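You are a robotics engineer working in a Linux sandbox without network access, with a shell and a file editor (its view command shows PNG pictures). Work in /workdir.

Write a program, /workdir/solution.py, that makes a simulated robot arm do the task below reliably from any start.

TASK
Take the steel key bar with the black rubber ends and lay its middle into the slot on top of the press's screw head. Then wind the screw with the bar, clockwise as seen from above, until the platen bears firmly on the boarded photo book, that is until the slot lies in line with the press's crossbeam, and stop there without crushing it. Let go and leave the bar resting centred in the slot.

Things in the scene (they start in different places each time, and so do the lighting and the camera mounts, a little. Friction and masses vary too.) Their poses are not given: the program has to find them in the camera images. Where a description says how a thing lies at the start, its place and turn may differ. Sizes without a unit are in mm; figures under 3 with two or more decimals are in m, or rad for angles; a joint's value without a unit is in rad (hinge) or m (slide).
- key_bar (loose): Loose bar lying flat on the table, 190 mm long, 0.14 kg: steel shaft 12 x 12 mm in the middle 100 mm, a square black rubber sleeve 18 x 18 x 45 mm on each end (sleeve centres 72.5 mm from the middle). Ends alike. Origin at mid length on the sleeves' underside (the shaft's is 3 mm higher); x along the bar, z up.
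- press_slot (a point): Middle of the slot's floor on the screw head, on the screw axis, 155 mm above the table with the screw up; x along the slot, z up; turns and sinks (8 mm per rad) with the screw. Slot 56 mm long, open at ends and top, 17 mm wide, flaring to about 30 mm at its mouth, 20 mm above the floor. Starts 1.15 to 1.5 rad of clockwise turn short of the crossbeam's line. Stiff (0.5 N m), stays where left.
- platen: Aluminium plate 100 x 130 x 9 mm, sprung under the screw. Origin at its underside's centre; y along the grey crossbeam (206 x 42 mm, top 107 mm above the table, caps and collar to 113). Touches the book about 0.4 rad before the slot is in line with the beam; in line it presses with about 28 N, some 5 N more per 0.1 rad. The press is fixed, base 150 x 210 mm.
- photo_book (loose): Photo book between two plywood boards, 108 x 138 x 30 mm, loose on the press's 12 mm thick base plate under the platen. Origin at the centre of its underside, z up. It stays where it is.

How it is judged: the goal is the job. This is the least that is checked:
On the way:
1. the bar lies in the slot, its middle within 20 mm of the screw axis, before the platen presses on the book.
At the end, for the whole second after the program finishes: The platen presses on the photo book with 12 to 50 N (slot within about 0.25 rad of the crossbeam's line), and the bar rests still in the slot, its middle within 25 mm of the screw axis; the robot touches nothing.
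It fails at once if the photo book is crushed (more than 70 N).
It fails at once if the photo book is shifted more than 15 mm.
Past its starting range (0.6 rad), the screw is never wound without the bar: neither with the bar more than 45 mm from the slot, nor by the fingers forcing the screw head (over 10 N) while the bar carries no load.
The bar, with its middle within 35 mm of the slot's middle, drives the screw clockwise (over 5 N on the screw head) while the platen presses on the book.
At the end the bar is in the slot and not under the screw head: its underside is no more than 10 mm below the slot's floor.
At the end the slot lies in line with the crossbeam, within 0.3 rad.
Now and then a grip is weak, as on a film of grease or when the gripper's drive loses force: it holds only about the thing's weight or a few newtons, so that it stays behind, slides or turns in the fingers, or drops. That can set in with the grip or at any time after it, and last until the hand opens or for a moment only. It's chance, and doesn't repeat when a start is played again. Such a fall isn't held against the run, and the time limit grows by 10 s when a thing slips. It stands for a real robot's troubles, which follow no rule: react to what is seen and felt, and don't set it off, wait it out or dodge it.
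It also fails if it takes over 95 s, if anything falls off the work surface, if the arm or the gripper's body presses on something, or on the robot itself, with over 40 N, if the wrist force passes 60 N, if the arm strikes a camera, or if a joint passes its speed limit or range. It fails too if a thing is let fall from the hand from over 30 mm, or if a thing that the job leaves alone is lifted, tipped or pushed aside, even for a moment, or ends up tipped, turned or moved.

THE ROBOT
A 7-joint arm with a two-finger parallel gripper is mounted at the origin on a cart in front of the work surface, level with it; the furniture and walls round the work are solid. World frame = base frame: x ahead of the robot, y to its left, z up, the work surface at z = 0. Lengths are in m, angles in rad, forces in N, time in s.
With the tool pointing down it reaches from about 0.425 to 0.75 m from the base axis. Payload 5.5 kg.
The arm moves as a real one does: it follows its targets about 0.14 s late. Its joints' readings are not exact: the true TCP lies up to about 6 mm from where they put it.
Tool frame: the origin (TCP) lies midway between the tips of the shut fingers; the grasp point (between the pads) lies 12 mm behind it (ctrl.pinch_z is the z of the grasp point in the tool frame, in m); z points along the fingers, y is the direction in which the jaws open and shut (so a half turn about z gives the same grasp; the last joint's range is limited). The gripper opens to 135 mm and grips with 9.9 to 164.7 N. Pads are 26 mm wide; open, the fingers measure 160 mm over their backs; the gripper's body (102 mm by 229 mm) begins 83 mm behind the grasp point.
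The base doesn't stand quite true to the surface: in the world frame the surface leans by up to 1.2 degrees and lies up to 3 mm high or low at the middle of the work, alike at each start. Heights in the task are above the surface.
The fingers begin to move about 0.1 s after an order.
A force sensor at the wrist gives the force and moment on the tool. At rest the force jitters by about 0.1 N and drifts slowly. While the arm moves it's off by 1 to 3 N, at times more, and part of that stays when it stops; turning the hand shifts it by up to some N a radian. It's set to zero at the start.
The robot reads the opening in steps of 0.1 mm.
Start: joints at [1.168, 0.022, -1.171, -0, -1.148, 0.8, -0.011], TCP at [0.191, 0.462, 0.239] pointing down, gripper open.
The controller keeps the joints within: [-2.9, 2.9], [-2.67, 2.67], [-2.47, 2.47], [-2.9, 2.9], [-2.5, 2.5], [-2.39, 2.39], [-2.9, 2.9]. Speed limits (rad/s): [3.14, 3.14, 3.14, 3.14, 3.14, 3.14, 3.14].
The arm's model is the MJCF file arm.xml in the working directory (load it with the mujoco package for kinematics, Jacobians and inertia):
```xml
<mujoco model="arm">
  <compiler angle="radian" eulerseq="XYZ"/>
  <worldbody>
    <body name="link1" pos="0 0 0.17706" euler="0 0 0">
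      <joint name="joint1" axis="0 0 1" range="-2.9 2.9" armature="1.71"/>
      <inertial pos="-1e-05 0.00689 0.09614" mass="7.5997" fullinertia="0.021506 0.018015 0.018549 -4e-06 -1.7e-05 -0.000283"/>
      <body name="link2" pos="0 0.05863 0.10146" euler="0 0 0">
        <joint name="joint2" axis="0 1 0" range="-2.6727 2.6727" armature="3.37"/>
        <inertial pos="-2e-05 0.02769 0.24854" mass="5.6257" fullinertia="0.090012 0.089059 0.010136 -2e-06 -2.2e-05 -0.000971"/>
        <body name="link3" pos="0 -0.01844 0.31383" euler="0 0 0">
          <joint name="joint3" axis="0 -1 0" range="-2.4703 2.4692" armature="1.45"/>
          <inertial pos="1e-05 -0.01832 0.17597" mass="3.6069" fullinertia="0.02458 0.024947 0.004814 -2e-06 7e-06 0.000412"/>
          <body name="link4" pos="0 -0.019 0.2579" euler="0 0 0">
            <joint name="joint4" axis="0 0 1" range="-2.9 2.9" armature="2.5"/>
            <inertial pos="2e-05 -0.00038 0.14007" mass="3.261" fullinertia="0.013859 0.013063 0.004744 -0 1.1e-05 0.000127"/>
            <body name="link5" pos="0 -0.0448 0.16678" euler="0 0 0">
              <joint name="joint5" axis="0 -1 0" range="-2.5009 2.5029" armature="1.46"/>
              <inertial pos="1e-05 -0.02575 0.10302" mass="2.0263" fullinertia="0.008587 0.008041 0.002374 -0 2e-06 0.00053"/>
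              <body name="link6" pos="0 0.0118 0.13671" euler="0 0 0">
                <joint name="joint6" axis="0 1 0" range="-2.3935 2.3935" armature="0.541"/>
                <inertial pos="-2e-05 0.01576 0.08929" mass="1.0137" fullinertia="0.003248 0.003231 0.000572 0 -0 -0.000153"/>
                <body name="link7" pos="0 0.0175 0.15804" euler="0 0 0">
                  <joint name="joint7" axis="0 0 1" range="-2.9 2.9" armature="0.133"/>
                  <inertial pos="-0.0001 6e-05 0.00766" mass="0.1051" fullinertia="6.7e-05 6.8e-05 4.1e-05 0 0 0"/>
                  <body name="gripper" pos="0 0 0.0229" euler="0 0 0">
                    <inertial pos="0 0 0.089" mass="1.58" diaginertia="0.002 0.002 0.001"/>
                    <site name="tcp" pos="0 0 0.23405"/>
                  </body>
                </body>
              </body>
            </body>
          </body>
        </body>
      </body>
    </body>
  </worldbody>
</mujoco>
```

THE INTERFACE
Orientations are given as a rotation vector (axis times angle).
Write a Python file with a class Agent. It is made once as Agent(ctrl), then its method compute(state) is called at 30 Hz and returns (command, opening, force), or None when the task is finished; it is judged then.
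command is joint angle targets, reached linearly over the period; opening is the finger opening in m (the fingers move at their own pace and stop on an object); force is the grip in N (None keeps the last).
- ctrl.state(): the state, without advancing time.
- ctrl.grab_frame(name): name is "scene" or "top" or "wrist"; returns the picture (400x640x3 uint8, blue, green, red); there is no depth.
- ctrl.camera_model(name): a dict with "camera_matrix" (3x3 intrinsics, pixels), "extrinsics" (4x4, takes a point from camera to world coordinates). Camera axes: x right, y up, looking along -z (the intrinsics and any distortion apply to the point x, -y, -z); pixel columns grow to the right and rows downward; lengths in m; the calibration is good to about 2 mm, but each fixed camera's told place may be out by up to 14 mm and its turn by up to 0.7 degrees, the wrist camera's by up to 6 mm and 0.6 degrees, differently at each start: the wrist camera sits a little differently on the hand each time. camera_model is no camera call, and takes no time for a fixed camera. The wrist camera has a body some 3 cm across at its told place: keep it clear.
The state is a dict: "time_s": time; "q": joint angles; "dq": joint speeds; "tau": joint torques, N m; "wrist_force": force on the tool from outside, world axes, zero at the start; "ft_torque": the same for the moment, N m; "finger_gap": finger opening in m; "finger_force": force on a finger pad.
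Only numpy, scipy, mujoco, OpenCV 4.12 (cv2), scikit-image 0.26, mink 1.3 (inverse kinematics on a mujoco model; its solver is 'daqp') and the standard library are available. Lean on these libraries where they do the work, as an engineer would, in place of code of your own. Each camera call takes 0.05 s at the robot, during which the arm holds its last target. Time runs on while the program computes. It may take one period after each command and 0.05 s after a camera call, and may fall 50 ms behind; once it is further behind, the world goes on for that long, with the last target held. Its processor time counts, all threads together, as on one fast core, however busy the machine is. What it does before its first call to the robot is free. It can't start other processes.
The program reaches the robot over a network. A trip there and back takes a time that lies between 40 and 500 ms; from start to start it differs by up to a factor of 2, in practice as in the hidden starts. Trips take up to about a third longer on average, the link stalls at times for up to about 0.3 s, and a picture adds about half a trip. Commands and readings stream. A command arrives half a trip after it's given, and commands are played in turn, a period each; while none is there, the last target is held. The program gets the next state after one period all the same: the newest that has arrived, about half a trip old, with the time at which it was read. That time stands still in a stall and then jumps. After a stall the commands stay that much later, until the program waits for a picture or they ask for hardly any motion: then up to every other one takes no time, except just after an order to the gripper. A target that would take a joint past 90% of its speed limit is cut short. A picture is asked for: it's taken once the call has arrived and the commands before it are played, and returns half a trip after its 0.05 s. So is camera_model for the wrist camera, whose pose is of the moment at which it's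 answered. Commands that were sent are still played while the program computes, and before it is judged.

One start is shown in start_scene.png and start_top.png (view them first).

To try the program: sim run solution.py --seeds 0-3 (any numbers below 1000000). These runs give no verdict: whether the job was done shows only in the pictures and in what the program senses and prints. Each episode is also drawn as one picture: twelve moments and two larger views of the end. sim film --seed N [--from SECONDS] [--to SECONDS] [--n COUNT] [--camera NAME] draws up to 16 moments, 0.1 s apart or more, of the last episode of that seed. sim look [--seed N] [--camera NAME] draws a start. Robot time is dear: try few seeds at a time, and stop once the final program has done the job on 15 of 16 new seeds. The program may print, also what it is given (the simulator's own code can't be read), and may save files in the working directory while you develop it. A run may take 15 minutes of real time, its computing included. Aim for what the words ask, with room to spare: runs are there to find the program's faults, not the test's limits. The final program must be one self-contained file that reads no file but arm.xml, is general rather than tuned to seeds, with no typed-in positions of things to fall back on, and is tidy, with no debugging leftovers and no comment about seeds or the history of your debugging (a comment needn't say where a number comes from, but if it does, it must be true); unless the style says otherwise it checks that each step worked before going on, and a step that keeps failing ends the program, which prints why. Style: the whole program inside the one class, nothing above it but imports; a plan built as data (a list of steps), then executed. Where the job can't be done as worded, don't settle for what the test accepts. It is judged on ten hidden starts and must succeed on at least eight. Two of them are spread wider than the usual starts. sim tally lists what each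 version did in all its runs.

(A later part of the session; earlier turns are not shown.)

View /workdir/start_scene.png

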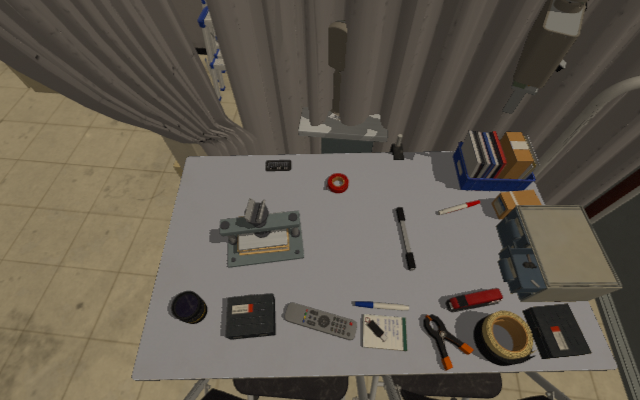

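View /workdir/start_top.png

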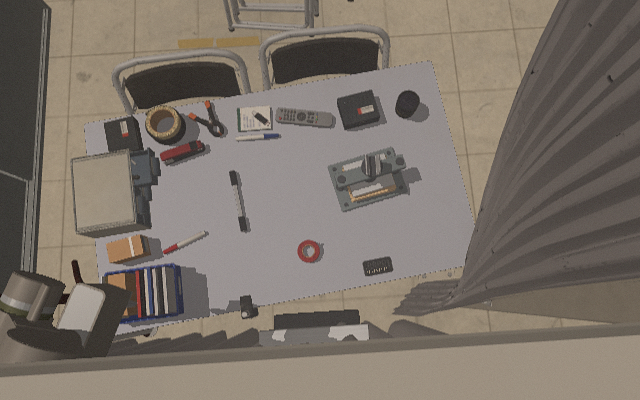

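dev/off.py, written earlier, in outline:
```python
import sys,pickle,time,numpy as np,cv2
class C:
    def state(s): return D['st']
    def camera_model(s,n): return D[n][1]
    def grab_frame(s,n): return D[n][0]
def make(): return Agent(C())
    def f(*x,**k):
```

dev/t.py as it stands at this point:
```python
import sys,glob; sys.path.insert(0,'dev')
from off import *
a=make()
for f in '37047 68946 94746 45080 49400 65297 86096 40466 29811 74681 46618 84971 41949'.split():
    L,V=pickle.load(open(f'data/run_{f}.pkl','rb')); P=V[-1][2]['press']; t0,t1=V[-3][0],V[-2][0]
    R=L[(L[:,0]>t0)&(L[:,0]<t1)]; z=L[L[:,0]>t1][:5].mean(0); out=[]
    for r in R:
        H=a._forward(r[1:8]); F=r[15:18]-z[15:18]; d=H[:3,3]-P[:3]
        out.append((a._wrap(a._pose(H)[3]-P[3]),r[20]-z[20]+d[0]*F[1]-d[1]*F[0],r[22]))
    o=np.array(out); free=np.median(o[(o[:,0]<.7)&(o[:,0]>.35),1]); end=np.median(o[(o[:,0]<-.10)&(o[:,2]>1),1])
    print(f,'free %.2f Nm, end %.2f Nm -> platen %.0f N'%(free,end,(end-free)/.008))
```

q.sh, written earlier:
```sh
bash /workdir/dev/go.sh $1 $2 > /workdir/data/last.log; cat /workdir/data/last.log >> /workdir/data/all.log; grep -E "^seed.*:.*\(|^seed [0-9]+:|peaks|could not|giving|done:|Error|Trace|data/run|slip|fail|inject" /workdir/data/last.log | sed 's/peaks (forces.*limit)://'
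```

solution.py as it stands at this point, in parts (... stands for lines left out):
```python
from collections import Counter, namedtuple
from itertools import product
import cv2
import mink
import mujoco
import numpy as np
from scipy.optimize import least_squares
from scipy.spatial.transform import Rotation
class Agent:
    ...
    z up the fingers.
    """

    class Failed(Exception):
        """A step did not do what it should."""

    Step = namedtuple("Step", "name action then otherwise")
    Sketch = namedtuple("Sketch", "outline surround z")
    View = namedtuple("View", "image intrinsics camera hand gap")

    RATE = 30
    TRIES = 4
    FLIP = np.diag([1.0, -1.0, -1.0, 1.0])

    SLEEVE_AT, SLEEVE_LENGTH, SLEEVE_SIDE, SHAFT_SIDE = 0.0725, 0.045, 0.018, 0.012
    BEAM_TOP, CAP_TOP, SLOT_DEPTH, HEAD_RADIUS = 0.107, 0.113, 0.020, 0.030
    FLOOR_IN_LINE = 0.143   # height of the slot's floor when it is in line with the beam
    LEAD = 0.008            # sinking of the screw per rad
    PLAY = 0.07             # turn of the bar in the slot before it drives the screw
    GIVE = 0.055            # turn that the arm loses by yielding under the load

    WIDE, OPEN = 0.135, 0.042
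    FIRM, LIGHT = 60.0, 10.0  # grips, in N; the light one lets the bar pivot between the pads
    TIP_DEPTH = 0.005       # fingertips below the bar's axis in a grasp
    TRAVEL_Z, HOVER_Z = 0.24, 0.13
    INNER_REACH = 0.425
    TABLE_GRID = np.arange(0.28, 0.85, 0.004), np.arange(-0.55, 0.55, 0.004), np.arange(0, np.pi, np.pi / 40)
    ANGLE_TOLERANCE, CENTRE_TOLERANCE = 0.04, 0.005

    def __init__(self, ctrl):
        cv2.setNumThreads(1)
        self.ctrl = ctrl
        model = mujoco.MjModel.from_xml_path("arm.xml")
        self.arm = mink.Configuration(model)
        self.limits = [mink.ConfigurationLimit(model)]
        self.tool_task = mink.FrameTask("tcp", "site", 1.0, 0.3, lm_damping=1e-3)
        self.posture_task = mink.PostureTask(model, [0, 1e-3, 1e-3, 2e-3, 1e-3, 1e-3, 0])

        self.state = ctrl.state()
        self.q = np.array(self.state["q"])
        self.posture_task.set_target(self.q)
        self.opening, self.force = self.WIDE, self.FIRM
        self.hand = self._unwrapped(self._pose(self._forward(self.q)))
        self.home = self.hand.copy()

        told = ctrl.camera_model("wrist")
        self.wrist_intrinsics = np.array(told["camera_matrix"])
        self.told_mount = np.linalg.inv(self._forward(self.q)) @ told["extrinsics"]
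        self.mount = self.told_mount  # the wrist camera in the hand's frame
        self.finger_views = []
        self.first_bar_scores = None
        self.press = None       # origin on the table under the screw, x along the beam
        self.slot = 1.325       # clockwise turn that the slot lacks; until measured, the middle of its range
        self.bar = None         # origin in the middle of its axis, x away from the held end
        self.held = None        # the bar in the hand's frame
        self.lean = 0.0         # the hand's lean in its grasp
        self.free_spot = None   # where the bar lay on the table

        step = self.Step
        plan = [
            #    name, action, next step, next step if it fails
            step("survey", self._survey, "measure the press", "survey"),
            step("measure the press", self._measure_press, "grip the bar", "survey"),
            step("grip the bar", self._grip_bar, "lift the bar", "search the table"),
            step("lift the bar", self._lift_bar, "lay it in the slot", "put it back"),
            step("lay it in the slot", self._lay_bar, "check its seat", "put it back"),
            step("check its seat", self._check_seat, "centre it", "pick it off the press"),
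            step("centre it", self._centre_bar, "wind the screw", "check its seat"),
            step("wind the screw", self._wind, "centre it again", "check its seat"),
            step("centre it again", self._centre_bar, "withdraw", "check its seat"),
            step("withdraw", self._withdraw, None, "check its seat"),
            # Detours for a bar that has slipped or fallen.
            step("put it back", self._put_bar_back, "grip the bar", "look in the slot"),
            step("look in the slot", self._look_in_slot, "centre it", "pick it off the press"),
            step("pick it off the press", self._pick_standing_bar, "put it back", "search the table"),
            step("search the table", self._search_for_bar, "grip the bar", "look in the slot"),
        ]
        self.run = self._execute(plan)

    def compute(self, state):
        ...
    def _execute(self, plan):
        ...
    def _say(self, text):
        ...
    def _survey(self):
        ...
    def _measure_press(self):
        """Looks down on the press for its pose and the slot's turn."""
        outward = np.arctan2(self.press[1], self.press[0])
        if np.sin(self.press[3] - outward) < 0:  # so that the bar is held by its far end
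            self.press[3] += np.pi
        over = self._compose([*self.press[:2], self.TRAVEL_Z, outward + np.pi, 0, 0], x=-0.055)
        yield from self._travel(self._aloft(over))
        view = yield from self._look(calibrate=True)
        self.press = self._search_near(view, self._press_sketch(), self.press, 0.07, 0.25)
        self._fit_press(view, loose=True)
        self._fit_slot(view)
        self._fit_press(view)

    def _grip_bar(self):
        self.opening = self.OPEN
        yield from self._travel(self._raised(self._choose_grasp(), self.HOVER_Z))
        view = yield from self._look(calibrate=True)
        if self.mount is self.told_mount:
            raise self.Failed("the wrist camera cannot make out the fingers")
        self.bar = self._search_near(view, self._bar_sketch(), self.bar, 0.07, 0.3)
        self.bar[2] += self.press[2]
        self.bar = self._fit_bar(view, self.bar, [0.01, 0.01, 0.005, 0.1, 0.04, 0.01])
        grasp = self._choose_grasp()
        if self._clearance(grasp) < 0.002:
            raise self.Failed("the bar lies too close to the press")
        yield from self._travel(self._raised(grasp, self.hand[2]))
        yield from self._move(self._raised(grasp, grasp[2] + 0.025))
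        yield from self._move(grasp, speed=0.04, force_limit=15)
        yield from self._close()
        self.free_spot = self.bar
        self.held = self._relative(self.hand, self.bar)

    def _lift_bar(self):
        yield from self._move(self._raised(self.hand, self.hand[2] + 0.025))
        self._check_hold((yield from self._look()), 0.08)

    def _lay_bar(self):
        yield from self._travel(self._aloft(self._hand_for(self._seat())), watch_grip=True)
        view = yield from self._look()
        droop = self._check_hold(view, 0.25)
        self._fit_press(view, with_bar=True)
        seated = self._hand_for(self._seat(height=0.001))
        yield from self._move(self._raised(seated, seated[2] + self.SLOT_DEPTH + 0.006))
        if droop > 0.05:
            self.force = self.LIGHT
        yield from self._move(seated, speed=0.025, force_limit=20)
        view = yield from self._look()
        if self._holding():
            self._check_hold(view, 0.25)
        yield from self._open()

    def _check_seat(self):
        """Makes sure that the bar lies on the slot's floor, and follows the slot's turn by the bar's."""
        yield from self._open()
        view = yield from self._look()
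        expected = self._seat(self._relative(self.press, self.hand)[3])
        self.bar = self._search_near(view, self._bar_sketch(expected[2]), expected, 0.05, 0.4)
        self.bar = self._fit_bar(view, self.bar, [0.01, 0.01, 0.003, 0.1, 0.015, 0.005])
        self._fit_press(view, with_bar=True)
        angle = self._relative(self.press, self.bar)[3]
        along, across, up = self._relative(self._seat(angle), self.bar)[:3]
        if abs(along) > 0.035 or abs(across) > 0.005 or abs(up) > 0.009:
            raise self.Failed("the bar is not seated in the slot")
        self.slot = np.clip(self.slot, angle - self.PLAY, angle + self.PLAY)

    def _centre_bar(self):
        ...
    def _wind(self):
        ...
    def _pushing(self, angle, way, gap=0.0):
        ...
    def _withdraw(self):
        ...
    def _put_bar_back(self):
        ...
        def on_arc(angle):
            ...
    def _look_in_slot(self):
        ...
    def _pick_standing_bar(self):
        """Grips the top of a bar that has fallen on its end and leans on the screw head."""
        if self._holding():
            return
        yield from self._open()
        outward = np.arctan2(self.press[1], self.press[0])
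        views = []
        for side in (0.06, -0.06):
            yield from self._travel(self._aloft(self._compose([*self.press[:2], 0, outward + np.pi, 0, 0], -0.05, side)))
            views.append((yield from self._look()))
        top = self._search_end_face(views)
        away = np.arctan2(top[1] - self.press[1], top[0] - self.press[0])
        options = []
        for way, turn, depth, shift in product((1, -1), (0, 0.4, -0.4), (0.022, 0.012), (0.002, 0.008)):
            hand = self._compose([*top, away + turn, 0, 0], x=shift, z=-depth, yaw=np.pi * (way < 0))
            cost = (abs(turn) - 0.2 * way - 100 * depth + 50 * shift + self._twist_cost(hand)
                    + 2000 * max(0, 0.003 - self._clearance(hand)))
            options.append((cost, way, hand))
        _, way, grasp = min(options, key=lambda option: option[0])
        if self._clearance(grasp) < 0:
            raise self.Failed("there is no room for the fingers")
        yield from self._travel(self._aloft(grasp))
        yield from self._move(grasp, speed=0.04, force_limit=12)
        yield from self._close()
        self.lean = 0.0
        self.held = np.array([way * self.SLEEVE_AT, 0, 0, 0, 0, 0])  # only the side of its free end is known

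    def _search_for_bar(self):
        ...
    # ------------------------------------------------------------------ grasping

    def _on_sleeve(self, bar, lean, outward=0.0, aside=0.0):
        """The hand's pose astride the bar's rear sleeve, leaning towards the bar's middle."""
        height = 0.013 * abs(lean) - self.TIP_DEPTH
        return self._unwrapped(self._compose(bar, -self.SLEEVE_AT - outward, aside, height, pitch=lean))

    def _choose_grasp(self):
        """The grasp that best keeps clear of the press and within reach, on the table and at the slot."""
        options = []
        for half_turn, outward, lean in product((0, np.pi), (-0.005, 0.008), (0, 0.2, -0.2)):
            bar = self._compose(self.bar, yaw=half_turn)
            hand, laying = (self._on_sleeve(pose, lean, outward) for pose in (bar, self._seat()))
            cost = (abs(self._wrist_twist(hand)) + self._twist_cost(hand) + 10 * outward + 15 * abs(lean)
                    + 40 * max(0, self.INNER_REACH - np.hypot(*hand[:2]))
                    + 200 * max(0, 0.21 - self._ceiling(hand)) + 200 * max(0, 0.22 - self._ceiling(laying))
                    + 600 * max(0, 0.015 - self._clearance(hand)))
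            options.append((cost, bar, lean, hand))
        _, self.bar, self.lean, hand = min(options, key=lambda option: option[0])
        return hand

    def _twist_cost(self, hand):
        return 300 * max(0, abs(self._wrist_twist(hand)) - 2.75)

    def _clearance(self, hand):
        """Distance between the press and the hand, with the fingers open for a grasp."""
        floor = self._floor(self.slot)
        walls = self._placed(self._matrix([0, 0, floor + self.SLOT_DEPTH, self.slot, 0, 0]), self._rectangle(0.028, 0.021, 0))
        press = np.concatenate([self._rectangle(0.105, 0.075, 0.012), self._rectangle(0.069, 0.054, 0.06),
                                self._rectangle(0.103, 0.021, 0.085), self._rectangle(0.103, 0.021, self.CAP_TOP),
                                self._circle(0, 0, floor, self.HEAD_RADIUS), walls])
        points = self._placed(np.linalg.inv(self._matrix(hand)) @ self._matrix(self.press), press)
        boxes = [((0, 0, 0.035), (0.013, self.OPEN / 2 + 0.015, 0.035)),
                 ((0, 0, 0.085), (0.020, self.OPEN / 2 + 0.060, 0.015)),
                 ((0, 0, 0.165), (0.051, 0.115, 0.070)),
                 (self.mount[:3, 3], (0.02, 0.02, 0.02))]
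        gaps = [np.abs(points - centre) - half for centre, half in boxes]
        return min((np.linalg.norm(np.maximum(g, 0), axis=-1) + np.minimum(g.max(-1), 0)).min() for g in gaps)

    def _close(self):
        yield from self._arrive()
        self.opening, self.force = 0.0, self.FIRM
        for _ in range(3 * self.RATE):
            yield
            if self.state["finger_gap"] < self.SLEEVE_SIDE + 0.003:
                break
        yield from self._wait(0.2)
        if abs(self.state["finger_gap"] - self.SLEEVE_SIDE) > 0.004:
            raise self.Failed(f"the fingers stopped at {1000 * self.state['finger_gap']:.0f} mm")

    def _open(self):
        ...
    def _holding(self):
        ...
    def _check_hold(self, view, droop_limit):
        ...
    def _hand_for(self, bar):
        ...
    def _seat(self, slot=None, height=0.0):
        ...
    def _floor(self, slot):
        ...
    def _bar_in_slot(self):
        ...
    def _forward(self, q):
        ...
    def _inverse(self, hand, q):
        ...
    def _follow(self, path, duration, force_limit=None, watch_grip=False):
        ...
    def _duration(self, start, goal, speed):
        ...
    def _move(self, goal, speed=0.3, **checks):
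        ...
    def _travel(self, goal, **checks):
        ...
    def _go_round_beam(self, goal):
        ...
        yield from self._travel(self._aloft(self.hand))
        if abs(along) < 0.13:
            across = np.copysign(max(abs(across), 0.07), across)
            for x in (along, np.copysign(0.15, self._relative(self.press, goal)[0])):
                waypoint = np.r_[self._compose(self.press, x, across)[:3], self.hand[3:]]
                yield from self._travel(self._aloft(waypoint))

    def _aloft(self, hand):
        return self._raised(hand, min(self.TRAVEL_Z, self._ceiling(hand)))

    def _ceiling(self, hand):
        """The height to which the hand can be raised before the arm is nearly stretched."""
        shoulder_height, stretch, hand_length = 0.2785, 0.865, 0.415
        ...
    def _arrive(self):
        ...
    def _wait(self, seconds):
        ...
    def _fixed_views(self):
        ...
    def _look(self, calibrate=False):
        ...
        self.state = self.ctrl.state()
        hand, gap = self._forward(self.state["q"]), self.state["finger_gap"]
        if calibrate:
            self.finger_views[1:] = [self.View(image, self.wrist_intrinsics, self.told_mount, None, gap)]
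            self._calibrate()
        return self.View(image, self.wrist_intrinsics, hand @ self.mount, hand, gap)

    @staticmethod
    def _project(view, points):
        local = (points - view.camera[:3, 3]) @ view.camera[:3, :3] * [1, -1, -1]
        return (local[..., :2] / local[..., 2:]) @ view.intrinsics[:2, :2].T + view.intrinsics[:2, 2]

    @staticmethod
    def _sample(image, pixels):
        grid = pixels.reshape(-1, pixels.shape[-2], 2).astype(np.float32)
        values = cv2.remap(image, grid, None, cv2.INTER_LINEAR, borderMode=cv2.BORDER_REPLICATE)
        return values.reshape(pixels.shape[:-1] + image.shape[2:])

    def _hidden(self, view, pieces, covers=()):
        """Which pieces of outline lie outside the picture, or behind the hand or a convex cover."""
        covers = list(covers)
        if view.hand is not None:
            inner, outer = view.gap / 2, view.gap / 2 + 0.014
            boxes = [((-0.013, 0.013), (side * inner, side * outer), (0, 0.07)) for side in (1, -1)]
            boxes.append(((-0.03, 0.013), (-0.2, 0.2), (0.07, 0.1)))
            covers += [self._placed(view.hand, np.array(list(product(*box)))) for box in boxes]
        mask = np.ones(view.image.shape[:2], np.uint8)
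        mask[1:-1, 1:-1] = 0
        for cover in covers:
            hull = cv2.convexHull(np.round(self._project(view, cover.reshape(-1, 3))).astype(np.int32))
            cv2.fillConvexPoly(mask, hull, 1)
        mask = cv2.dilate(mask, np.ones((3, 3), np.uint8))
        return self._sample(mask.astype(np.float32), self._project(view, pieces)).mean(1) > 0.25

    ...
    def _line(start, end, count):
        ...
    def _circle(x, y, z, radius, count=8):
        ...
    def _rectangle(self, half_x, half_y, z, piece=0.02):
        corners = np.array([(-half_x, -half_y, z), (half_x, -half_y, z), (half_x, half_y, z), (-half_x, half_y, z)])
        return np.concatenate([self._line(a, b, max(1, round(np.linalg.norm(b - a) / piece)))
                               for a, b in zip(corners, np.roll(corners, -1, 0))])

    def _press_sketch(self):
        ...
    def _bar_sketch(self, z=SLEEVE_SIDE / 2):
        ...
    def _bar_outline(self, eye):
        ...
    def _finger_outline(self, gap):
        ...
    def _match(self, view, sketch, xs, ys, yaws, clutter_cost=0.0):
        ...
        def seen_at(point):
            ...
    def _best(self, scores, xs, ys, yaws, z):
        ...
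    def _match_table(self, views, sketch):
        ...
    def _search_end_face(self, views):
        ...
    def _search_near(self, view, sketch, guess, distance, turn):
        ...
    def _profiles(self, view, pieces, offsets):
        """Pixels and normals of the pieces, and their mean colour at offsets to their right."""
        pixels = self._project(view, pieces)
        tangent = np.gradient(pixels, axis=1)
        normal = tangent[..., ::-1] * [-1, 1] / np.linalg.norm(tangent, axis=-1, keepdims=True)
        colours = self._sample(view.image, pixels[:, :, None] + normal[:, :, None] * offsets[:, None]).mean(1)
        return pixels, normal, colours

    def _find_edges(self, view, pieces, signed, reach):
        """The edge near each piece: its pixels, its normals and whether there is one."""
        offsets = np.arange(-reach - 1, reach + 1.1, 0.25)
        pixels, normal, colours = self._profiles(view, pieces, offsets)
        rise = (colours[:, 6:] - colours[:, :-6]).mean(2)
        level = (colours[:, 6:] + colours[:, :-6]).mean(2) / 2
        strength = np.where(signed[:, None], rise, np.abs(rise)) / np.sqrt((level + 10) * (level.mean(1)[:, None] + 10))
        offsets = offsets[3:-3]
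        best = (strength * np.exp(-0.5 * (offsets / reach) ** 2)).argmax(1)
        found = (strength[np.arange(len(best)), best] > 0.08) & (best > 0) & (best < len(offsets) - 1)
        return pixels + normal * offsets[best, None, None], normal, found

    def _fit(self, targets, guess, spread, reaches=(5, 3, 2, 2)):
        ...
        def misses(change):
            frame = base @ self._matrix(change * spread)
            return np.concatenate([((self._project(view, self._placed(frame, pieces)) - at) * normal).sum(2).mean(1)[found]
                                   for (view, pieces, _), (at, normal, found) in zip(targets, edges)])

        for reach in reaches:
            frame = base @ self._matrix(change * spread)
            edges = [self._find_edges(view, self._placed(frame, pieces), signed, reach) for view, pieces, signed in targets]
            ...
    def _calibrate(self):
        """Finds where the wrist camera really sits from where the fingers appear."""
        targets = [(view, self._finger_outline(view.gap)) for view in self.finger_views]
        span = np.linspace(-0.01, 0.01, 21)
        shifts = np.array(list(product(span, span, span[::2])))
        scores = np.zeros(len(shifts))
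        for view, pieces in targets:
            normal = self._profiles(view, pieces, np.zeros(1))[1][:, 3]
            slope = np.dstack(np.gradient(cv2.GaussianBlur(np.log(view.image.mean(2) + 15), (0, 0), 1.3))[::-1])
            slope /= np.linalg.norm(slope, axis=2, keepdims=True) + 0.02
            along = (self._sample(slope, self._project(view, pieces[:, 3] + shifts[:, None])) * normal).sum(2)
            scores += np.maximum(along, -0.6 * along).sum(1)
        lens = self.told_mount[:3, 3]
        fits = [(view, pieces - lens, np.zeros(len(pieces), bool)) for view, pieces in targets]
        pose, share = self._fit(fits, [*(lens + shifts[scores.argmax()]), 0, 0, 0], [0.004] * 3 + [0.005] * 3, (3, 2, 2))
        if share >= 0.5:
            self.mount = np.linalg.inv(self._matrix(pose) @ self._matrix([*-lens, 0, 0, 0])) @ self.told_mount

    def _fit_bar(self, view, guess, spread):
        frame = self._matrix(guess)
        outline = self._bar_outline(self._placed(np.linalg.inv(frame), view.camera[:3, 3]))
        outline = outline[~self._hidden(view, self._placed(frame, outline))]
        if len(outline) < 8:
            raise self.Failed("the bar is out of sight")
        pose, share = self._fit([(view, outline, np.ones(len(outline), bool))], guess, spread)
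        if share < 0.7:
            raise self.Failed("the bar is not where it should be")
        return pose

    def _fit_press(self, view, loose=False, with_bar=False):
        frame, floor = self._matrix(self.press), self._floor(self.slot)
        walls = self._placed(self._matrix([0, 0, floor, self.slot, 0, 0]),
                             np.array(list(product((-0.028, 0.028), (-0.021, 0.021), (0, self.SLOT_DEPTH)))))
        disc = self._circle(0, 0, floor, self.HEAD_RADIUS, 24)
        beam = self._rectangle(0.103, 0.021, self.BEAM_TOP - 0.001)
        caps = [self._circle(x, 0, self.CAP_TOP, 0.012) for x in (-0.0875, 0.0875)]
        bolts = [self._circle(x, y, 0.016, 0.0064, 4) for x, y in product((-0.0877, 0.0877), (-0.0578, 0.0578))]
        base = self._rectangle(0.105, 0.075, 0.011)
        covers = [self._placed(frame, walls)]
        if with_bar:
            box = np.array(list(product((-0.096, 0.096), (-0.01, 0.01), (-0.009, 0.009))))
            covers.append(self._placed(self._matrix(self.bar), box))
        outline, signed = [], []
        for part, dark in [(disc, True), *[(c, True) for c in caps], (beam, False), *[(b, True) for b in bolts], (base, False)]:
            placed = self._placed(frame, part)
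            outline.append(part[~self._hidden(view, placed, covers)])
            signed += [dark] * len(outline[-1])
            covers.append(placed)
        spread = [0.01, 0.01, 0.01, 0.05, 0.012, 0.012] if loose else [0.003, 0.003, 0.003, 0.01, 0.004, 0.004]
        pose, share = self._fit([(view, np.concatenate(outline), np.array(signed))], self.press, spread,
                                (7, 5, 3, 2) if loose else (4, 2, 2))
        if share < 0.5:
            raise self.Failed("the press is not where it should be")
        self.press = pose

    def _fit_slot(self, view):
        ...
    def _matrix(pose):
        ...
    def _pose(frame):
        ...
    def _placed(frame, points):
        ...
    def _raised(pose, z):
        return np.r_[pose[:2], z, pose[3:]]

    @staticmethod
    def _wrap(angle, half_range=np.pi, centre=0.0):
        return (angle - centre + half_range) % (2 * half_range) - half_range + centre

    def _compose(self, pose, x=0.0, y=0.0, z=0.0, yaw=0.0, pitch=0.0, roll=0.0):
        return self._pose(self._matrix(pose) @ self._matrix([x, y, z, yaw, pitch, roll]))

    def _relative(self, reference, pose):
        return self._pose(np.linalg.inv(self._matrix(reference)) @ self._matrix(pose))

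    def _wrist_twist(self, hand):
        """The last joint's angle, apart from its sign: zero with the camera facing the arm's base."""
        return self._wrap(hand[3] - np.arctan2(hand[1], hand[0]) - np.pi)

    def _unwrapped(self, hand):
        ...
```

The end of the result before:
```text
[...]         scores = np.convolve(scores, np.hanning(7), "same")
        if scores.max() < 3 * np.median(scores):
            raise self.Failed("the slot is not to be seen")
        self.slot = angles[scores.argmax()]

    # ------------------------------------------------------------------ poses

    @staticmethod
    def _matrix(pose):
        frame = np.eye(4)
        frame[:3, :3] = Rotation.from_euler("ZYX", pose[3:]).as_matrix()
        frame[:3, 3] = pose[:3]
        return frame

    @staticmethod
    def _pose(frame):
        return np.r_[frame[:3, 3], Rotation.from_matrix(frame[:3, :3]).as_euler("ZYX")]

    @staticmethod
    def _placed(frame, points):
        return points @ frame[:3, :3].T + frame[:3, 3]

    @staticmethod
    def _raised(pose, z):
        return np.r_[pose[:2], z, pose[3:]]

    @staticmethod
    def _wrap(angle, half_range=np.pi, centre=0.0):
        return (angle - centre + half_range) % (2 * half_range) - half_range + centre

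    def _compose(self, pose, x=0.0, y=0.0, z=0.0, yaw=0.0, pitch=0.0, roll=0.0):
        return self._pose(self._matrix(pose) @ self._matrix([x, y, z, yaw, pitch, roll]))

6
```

```bash
cd /workdir; cat > dev/t.py <<'E'
import sys,glob; sys.path.insert(0,'dev')
from off import *
from itertools import product
a=make(); rng=np.random.default_rng(0)
for out,lean in product((-.005,.008),(0,.2,-.2)):
    ns=[]
    for k in range(200):
        bar=np.array([.6,0,.01,np.pi,0,0]); H=a._matrix(a._on_sleeve(bar,lean,out+rng.uniform(-.004,.004)))
        cam=H@a._matrix(np.r_[rng.uniform(-.008,.008,3),rng.uniform(-.015,.015,3)]*[1,1,1,0,0,0])@a.told_mount@a._matrix(np.r_[0,0,0,rng.uniform(-.015,.015,3)])
        v=a.View(np.zeros((400,640,3),np.float32),a.wrist_intrinsics,cam,H,.0175); F=a._matrix(bar)
        o=a._bar_outline(a._placed(np.linalg.inv(F),cam[:3,3])); ns.append((~a._hidden(v,a._placed(F,o))).sum())
    print(out,lean,min(ns),np.median(ns))
E
python dev/t.py
python - <<'E'
s=open('solution.py').read()
def rep(a,b,new):
    global s
    i=s.index(a); j=s.index(b,i); s=s[:i]+new+s[j:]
def sub(a,b):
    global s
    assert a in s,a; s=s.replace(a,b)
sub("len(outline) < 8","len(outline) < 4")
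rep("    @staticmethod\n    def _wrap","    def _compose","")
sub("return self._wrap(hand[3] - np.arctan2(hand[1], hand[0]) - np.pi)","return (hand[3] - np.arctan2(hand[1], hand[0])) % (2 * np.pi) - np.pi")
rep("        covers = list(covers)","        mask = np.ones",'''        inner, outer = view.gap / 2, view.gap / 2 + 0.014
        boxes = [((-0.013, 0.013), (side * inner, side * outer), (0, 0.07)) for side in (1, -1)]
        boxes.append(((-0.03, 0.013), (-0.2, 0.2), (0.07, 0.1)))
        covers = [*covers, *(self._placed(view.hand, np.array(list(product(*box)))) for box in boxes)]
''')
sub('''            yield from self._travel(self._aloft(self._compose([*self.press[:2], 0, outward + np.pi, 0, 0], -0.05, side)))
''','''            yield from self._travel(self._over_press(side))
''')
sub('''        yield from self._open()
        outward = np.arctan2(self.press[1], self.press[0])
''','''        yield from self._open()
''')
sub('''        outward = np.arctan2(self.press[1], self.press[0])
        if np.sin(self.press[3] - outward) < 0:  # so that the bar is held by its far end
            self.press[3] += np.pi
        over = self._compose([*self.press[:2], self.TRAVEL_Z, outward + np.pi, 0, 0], x=-0.055)
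        yield from self._travel(self._aloft(over))
''','''        if np.sin(self.press[3] - np.arctan2(self.press[1], self.press[0])) < 0:
            self.press[3] += np.pi  # so that the hand holds the bar's end that is further from the arm
        yield from self._travel(self._over_press())
''')
sub('''    def _aloft(self''','''    def _over_press(self, aside=0.0):
        """The hand's pose for looking down on the press."""
        inward = np.arctan2(-self.press[1], -self.press[0])
        return self._aloft(self._compose([*self.press[:2], 0, inward, 0, 0], -0.055, aside))

    def _aloft(self''')
sub("        walls = self._placed(self._matrix([0, 0, floor + self.SLOT_DEPTH, self.slot, 0, 0]), self._rectangle(0.028, 0.021, 0))","        walls = self._placed(self._matrix([0, 0, floor, self.slot, 0, 0]),\n                             self._rectangle(0.028, 0.021, self.SLOT_DEPTH))")
sub('''            return np.concatenate([((self._project(view, self._placed(frame, pieces)) - at) * normal).sum(2).mean(1)[found]
                                   for (view, pieces, _), (at, normal, found) in zip(targets, edges)])''','''            return np.concatenate([
                ((self._project(view, self._placed(frame, pieces)) - at) * normal).sum(2).mean(1)[found]
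                for (view, pieces, _), (at, normal, found) in zip(targets, edges)])''')
sub("signed, reach) for view, pieces, signed in targets]","signed, reach)\n                     for view, pieces, signed in targets]")
sub("        pose, share = self._fit(fits, [*(lens + shifts[scores.argmax()]), 0, 0, 0], [0.004]","        guess = [*(lens + shifts[scores.argmax()]), 0, 0, 0]\n        pose, share = self._fit(fits, guess, [0.004]")
sub('''        outline, signed = [], []
        for part, dark in [(disc, True), *[(c, True) for c in caps], (beam, False), *[(b, True) for b in bolts], (base, False)]:
''','''        outline, signed = [], []
        for part in (disc, *caps, beam, *bolts, base):  # from the top down, each hiding those below
''')
sub("signed += [dark] * len(outline[-1])","signed += [part is not beam and part is not base] * len(outline[-1])")
open('solution.py','w').write(s)
E
awk 'length>120' solution.py; cat > dev/inj.py <<E

_B2=Agent
class Agent(_B2):
    def _choose_grasp(s):
        super()._choose_grasp(); return s._on_sleeve(s.bar,s.lean,.008)
E
bash dev/q.sh 28 dev/inj.py; grep -B1 droop data/last.log; echo "--- lowest in-hand/seat shares"; grep -E "fit n=(9|1[0-9]|2[0-4]) " data/all.log | awk '{print $3}' | sort -n | uniq -c | head -30 | tr '\n' ';'
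```

```text
-0.005 0 7 10.0
-0.005 0.2 6 10.0
-0.005 -0.2 9 12.0
0.008 0 8 10.0
0.008 0.2 6 9.0
0.008 -0.2 10 13.0
seed 28: ran (31.08 s, 1.1 s of it while the program computed)
   {'wrist_N': 9.21, 'joint_speed': 0.4}
    [ 29.5 s] done: slot +0.005 rad from the beam's line, bar -0.5 mm from the screw axis
    data/run_2028.pkl
       fit n=10 1.00 [ 0.4878  0.213   0.0296 -2.0646  0.0048  0.0001]
       held [ 0.0793 -0.0002  0.005  -0.0052  0.0064 -0.0004] droop 0.006
--
       fit n=10 1.00 [ 0.4493 -0.197   0.2452  2.5506  0.001   0.0104]
       held [ 0.0793 -0.0001  0.0049 -0.0041  0.0046 -0.0005] droop 0.005
--
       fit n=10 1.00 [ 0.4494 -0.1981  0.1597  2.5491  0.0003  0.0118]
       held [ 0.0793 -0.0001  0.0051 -0.0039  0.0058 -0.0003] droop 0.006
--- lowest in-hand/seat shares
      1 0.00;      1 0.33;      1 0.38;      1 0.40;      2 0.42;      1 0.44;      1 0.46;      1 0.50;      1 0.54;      2 0.56;      8 0.58;      1 0.75;      4 0.78;      1 0.83;      1 0.86;      3 0.88;      2 0.92;      1 0.94;      3 0.95;      1 0.96;    202 1.00;
```

```bash
cd /workdir; sim run solution.py --seeds 1000-1007 | sed 's/(forces.*limit)//' | tee data/final1.log
```

```text
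seed 1000: ran (31.03 s, 1.08 s of it while the program computed)
  peaks : {'wrist_N': 8.32, 'joint_speed': 0.35}
  printed:
    [ 29.5 s] done: slot +0.001 rad from the beam's line, bar -0.5 mm from the screw axis
seed 1001: ran (34.83 s, 0.96 s of it while the program computed)
  peaks : {'wrist_N': 9.07, 'joint_speed': 0.41}
  printed:
    [ 33.2 s] done: slot -0.001 rad from the beam's line, bar -2.3 mm from the screw axis
seed 1002: ran (43.28 s, 1.1 s of it while the program computed)
  peaks : {'wrist_N': 8.14, 'joint_speed': 0.36}
  printed:
    [ 14.8 s] could not lift the bar: the bar is not where it should be
    [ 41.7 s] done: slot +0.007 rad from the beam's line, bar -2.4 mm from the screw axis
seed 1003: ran (31.86 s, 0.97 s of it while the program computed)
  peaks : {'wrist_N': 14.08, 'joint_speed': 0.36}
  printed:
    [ 30.3 s] done: slot -0.001 rad from the beam's line, bar -2.8 mm from the screw axis
seed 1004: ran (33.27 s, 0.96 s of it while the program computed)
  peaks : {'wrist_N': 8.1, 'joint_speed': 0.35}
  printed:
    [ 31.7 s] done: slot +0.019 rad from the beam's line, bar -2.6 mm from the screw axis
seed 1005: ran (34.98 s, 1.58 s of it while the program computed)
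  peaks : {'wrist_N': 2.73, 'joint_speed': 0.34}
  printed:
    [  8.7 s] could not grip the bar: the bar lies too close to the press
    [ 16.9 s] could not grip the bar: the bar lies too close to the press
    [ 25.1 s] could not grip the bar: the bar lies too close to the press
    [ 33.4 s] could not grip the bar: the bar lies too close to the press
    [ 33.4 s] giving up after 4 tries
seed 1006: ran (35.11 s, 1.02 s of it while the program computed)
  peaks : {'wrist_N': 9.11, 'joint_speed': 0.32}
  printed:
    [ 33.5 s] done: slot -0.004 rad from the beam's line, bar +0.4 mm from the screw axis
seed 1007: ran (34.73 s, 0.97 s of it while the program computed)
  peaks : {'wrist_N': 9.14, 'joint_speed': 0.46}
  printed:
    [ 33.2 s] done: slot -0.005 rad from the beam's line, bar +0.6 mm from the screw axis
seed 1000 drawn, picture: /workdir/pics/film_47_1000.png
seed 1001 drawn, picture: /workdir/pics/film_47_1001.png
seed 1002 drawn, picture: /workdir/pics/film_47_1002.png
seed 1003 drawn, picture: /workdir/pics/film_47_1003.png
seed 1004 drawn, picture: /workdir/pics/film_47_1004.png
seed 1005 drawn, picture: /workdir/pics/film_47_1005.png
seed 1006 drawn, picture: /workdir/pics/film_47_1006.png
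seed 1007 drawn, picture: /workdir/pics/film_47_1007.png
8 run
```

View /workdir/pics/film_47_1005.png

```bash
cd /workdir; sim film --seed 1002 --from 12.5 --to 18 --n 12 --camera wrist
```

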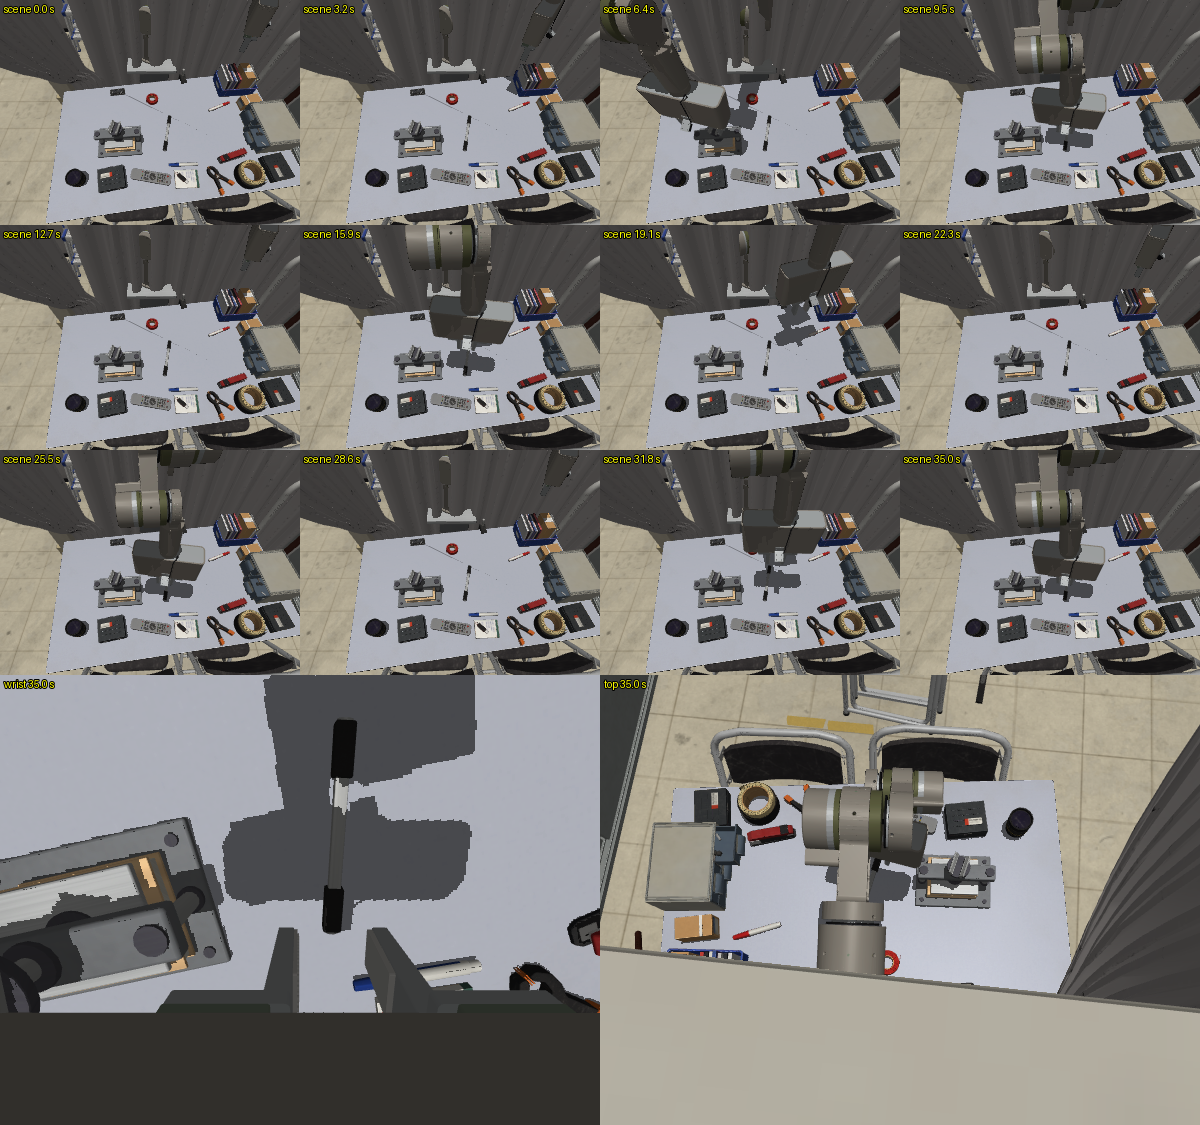

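```text
picture: /workdir/pics/part_3_1002.png
```

View /workdir/pics/part_3_1002.png

```bash
cd /workdir; python - <<'E'
s=open('solution.py').read()
def rep(a,b,new):
    global s
    i=s.index(a); j=s.index(b,i); s=s[:i]+new+s[j:]
def sub(a,b):
    global s
    assert a in s,a; s=s.replace(a,b)
rep('            step("measure the press"','            step("lift the bar"','''            step("measure the press", self._measure_press, "measure the bar", "survey"),
            step("measure the bar", self._measure_bar, "make room", "search the table"),
            step("make room", self._make_room, "grip the bar", "measure the bar"),
            step("grip the bar", self._grip_bar, "lift the bar", "measure the bar"),
''')
sub('self._put_bar_back, "grip the bar"','self._put_bar_back, "measure the bar"'); sub('self._search_for_bar, "grip the bar"','self._search_for_bar, "measure the bar"')
rep("    def _grip_bar","    def _lift_bar",'''    def _measure_bar(self):
        yield from self._open()
        yield from self._travel(self._raised(self._choose_grasp(self.bar).hand, self.HOVER_Z))
        view = yield from self._look(calibrate=True)
        if self.mount is self.told_mount:
            raise self.Failed("the wrist camera cannot make out the fingers")
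        bar = self._search_near(view, self._bar_sketch(), self.bar, 0.07, 0.3)
        bar[2] += self.press[2]
        self.bar = self._fit_bar(view, bar, [0.01, 0.01, 0.005, 0.1, 0.04, 0.01])

    def _make_room(self):
        """Slides the bar away from the press, by whichever end is free, if the hand has no room to carry it."""
        if self._has_room(self.bar):
            return
        hands = [self._compose(self._on_sleeve(self._compose(self.bar, yaw=end), 0, 0.005), yaw=facing)
                 for end, facing in product((0, np.pi), (0, np.pi))]
        hand = max(hands, key=lambda h: 600 * min(self._clearance(h), 0.03) - abs(self._wrist_twist(h))
                   - self._twist_cost(h))
        if self._clearance(hand) < self.ROOM:
            raise self.Failed("the bar lies too close to the press")
        sideways = np.array([-np.sin(self.bar[3]), np.cos(self.bar[3]), 0, 0, 0, 0])
        sideways *= np.sign(sideways @ (self.bar - self.press))
        distance = next((d for d in (0.02, 0.04, 0.06) if self._has_room(self.bar + d * sideways)), 0.08)
        shift = (distance + 0.015) * sideways
        yield from self._take_hold(hand)
        yield from self._move(self._raised(hand + shift, hand[2] + 0.002), speed=0.06, force_limit=15)
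        yield from self._arrive()
        self.bar = self.bar + shift
        yield from self._measure_bar()
        if not self._has_room(self.bar):
            raise self.Failed("the bar still lies too close to the press")

    def _grip_bar(self):
        self.bar, self.lean, hand = self._choose_grasp(self.bar)
        yield from self._take_hold(hand)
        self.free_spot = self.bar
        self.held = self._relative(self.hand, self.bar)

''')
sub("def _choose_grasp(self):","def _choose_grasp(self, pose):")
sub("bar = self._compose(self.bar, yaw=half_turn)\n            hand, laying = (self._on_sleeve(pose, lean, outward) for pose in (bar, self._seat()))","bar = self._compose(pose, yaw=half_turn)\n            hand, laying = self._on_sleeve(bar, lean, outward), self._on_sleeve(self._seat(), lean, outward)")
rep("            options.append((cost, bar, lean, hand))","    def _twist_cost",'''            options.append((cost, self.Grasp(bar, lean, hand)))
        return min(options, key=lambda option: option[0])[1]

    def _has_room(self, bar):
        return self._clearance(self._choose_grasp(bar).hand) >= self.ROOM

''')
sub("    def _close(self):",'''    def _take_hold(self, hand):
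        """Comes down on the bar on the table and grips it."""
        yield from self._travel(self._raised(hand, self.hand[2]))
        yield from self._move(self._raised(hand, hand[2] + 0.025))
        yield from self._move(hand, speed=0.04, force_limit=15)
        yield from self._close()

    def _close(self):''')
sub("    Sketch = namedtuple",'    Grasp = namedtuple("Grasp", "bar lean hand")\n    Sketch = namedtuple')
sub("    INNER_REACH = 0.425\n","    INNER_REACH = 0.425\n    ROOM = 0.008            # least distance between the hand and the press\n")
open('solution.py','w').write(s)
E
cat > dev/t.py <<'E'
import sys; sys.path.insert(0,'dev')
from off import *
rng=np.random.default_rng(0); a=make(); n=k=f=0
while n<400:
    a.press=np.array([rng.uniform(.42,.66),rng.uniform(-.25,.02),0,np.pi/2+rng.uniform(-.35,.35),0,0])
    b=np.array([rng.uniform(.42,.7),rng.uniform(0,.25),.009,rng.uniform(-3,3),0,0])
    P=a._placed(np.linalg.inv(a._matrix(a.press))@a._matrix(b),np.c_[np.linspace(-.095,.095,20),np.zeros((20,2))])
    d=np.linalg.norm(np.maximum(abs(P[:,:2])-[.105,.075],0),axis=1).min()-.009
    if not .025<d<.13: continue
    n+=1
    if a._has_room(b): continue
    k+=1; a.bar=b; c=make(); c.press=a.press; c.bar=b; c.state=dict(c.state,finger_gap=.018); c._arrive=lambda:iter(()); c._measure_bar=lambda:iter(())
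    try:
        list(c._travel(c._raised(c._choose_grasp(b).hand,.13))); list(c._make_room())
    except c.Failed as e: f+=1; print(e,round(d,3),a.press[[0,1,3]],b[[0,1,3]])
print(n,'need room',k,'fail',f)
E
python dev/t.py; sim run solution.py --seeds 1005 | sed 's/(forces.*limit)//'
```

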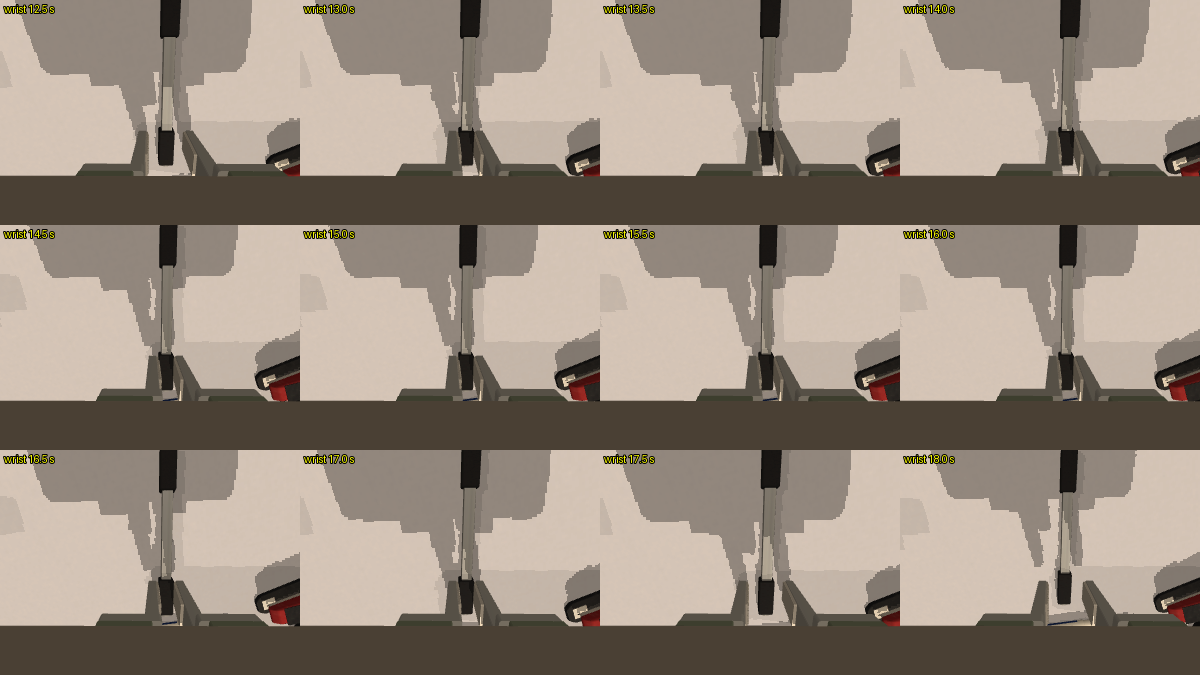

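```text
the bar lies too close to the press 0.03 [ 0.5401 -0.0475  1.3198] [0.68   0.0159 1.68  ]
400 need room 10 fail 1
seed 1005: ran (41.26 s, 1.09 s of it while the program computed)
  peaks : {'wrist_N': 55.73, 'joint_speed': 0.34}
  printed:
    [ 15.3 s] could not make room: the hand met resistance
    [ 39.7 s] done: slot -0.007 rad from the beam's line, bar -0.7 mm from the screw axis
seed 1005 drawn, picture: /workdir/pics/film_48_1005.png
1 run
```

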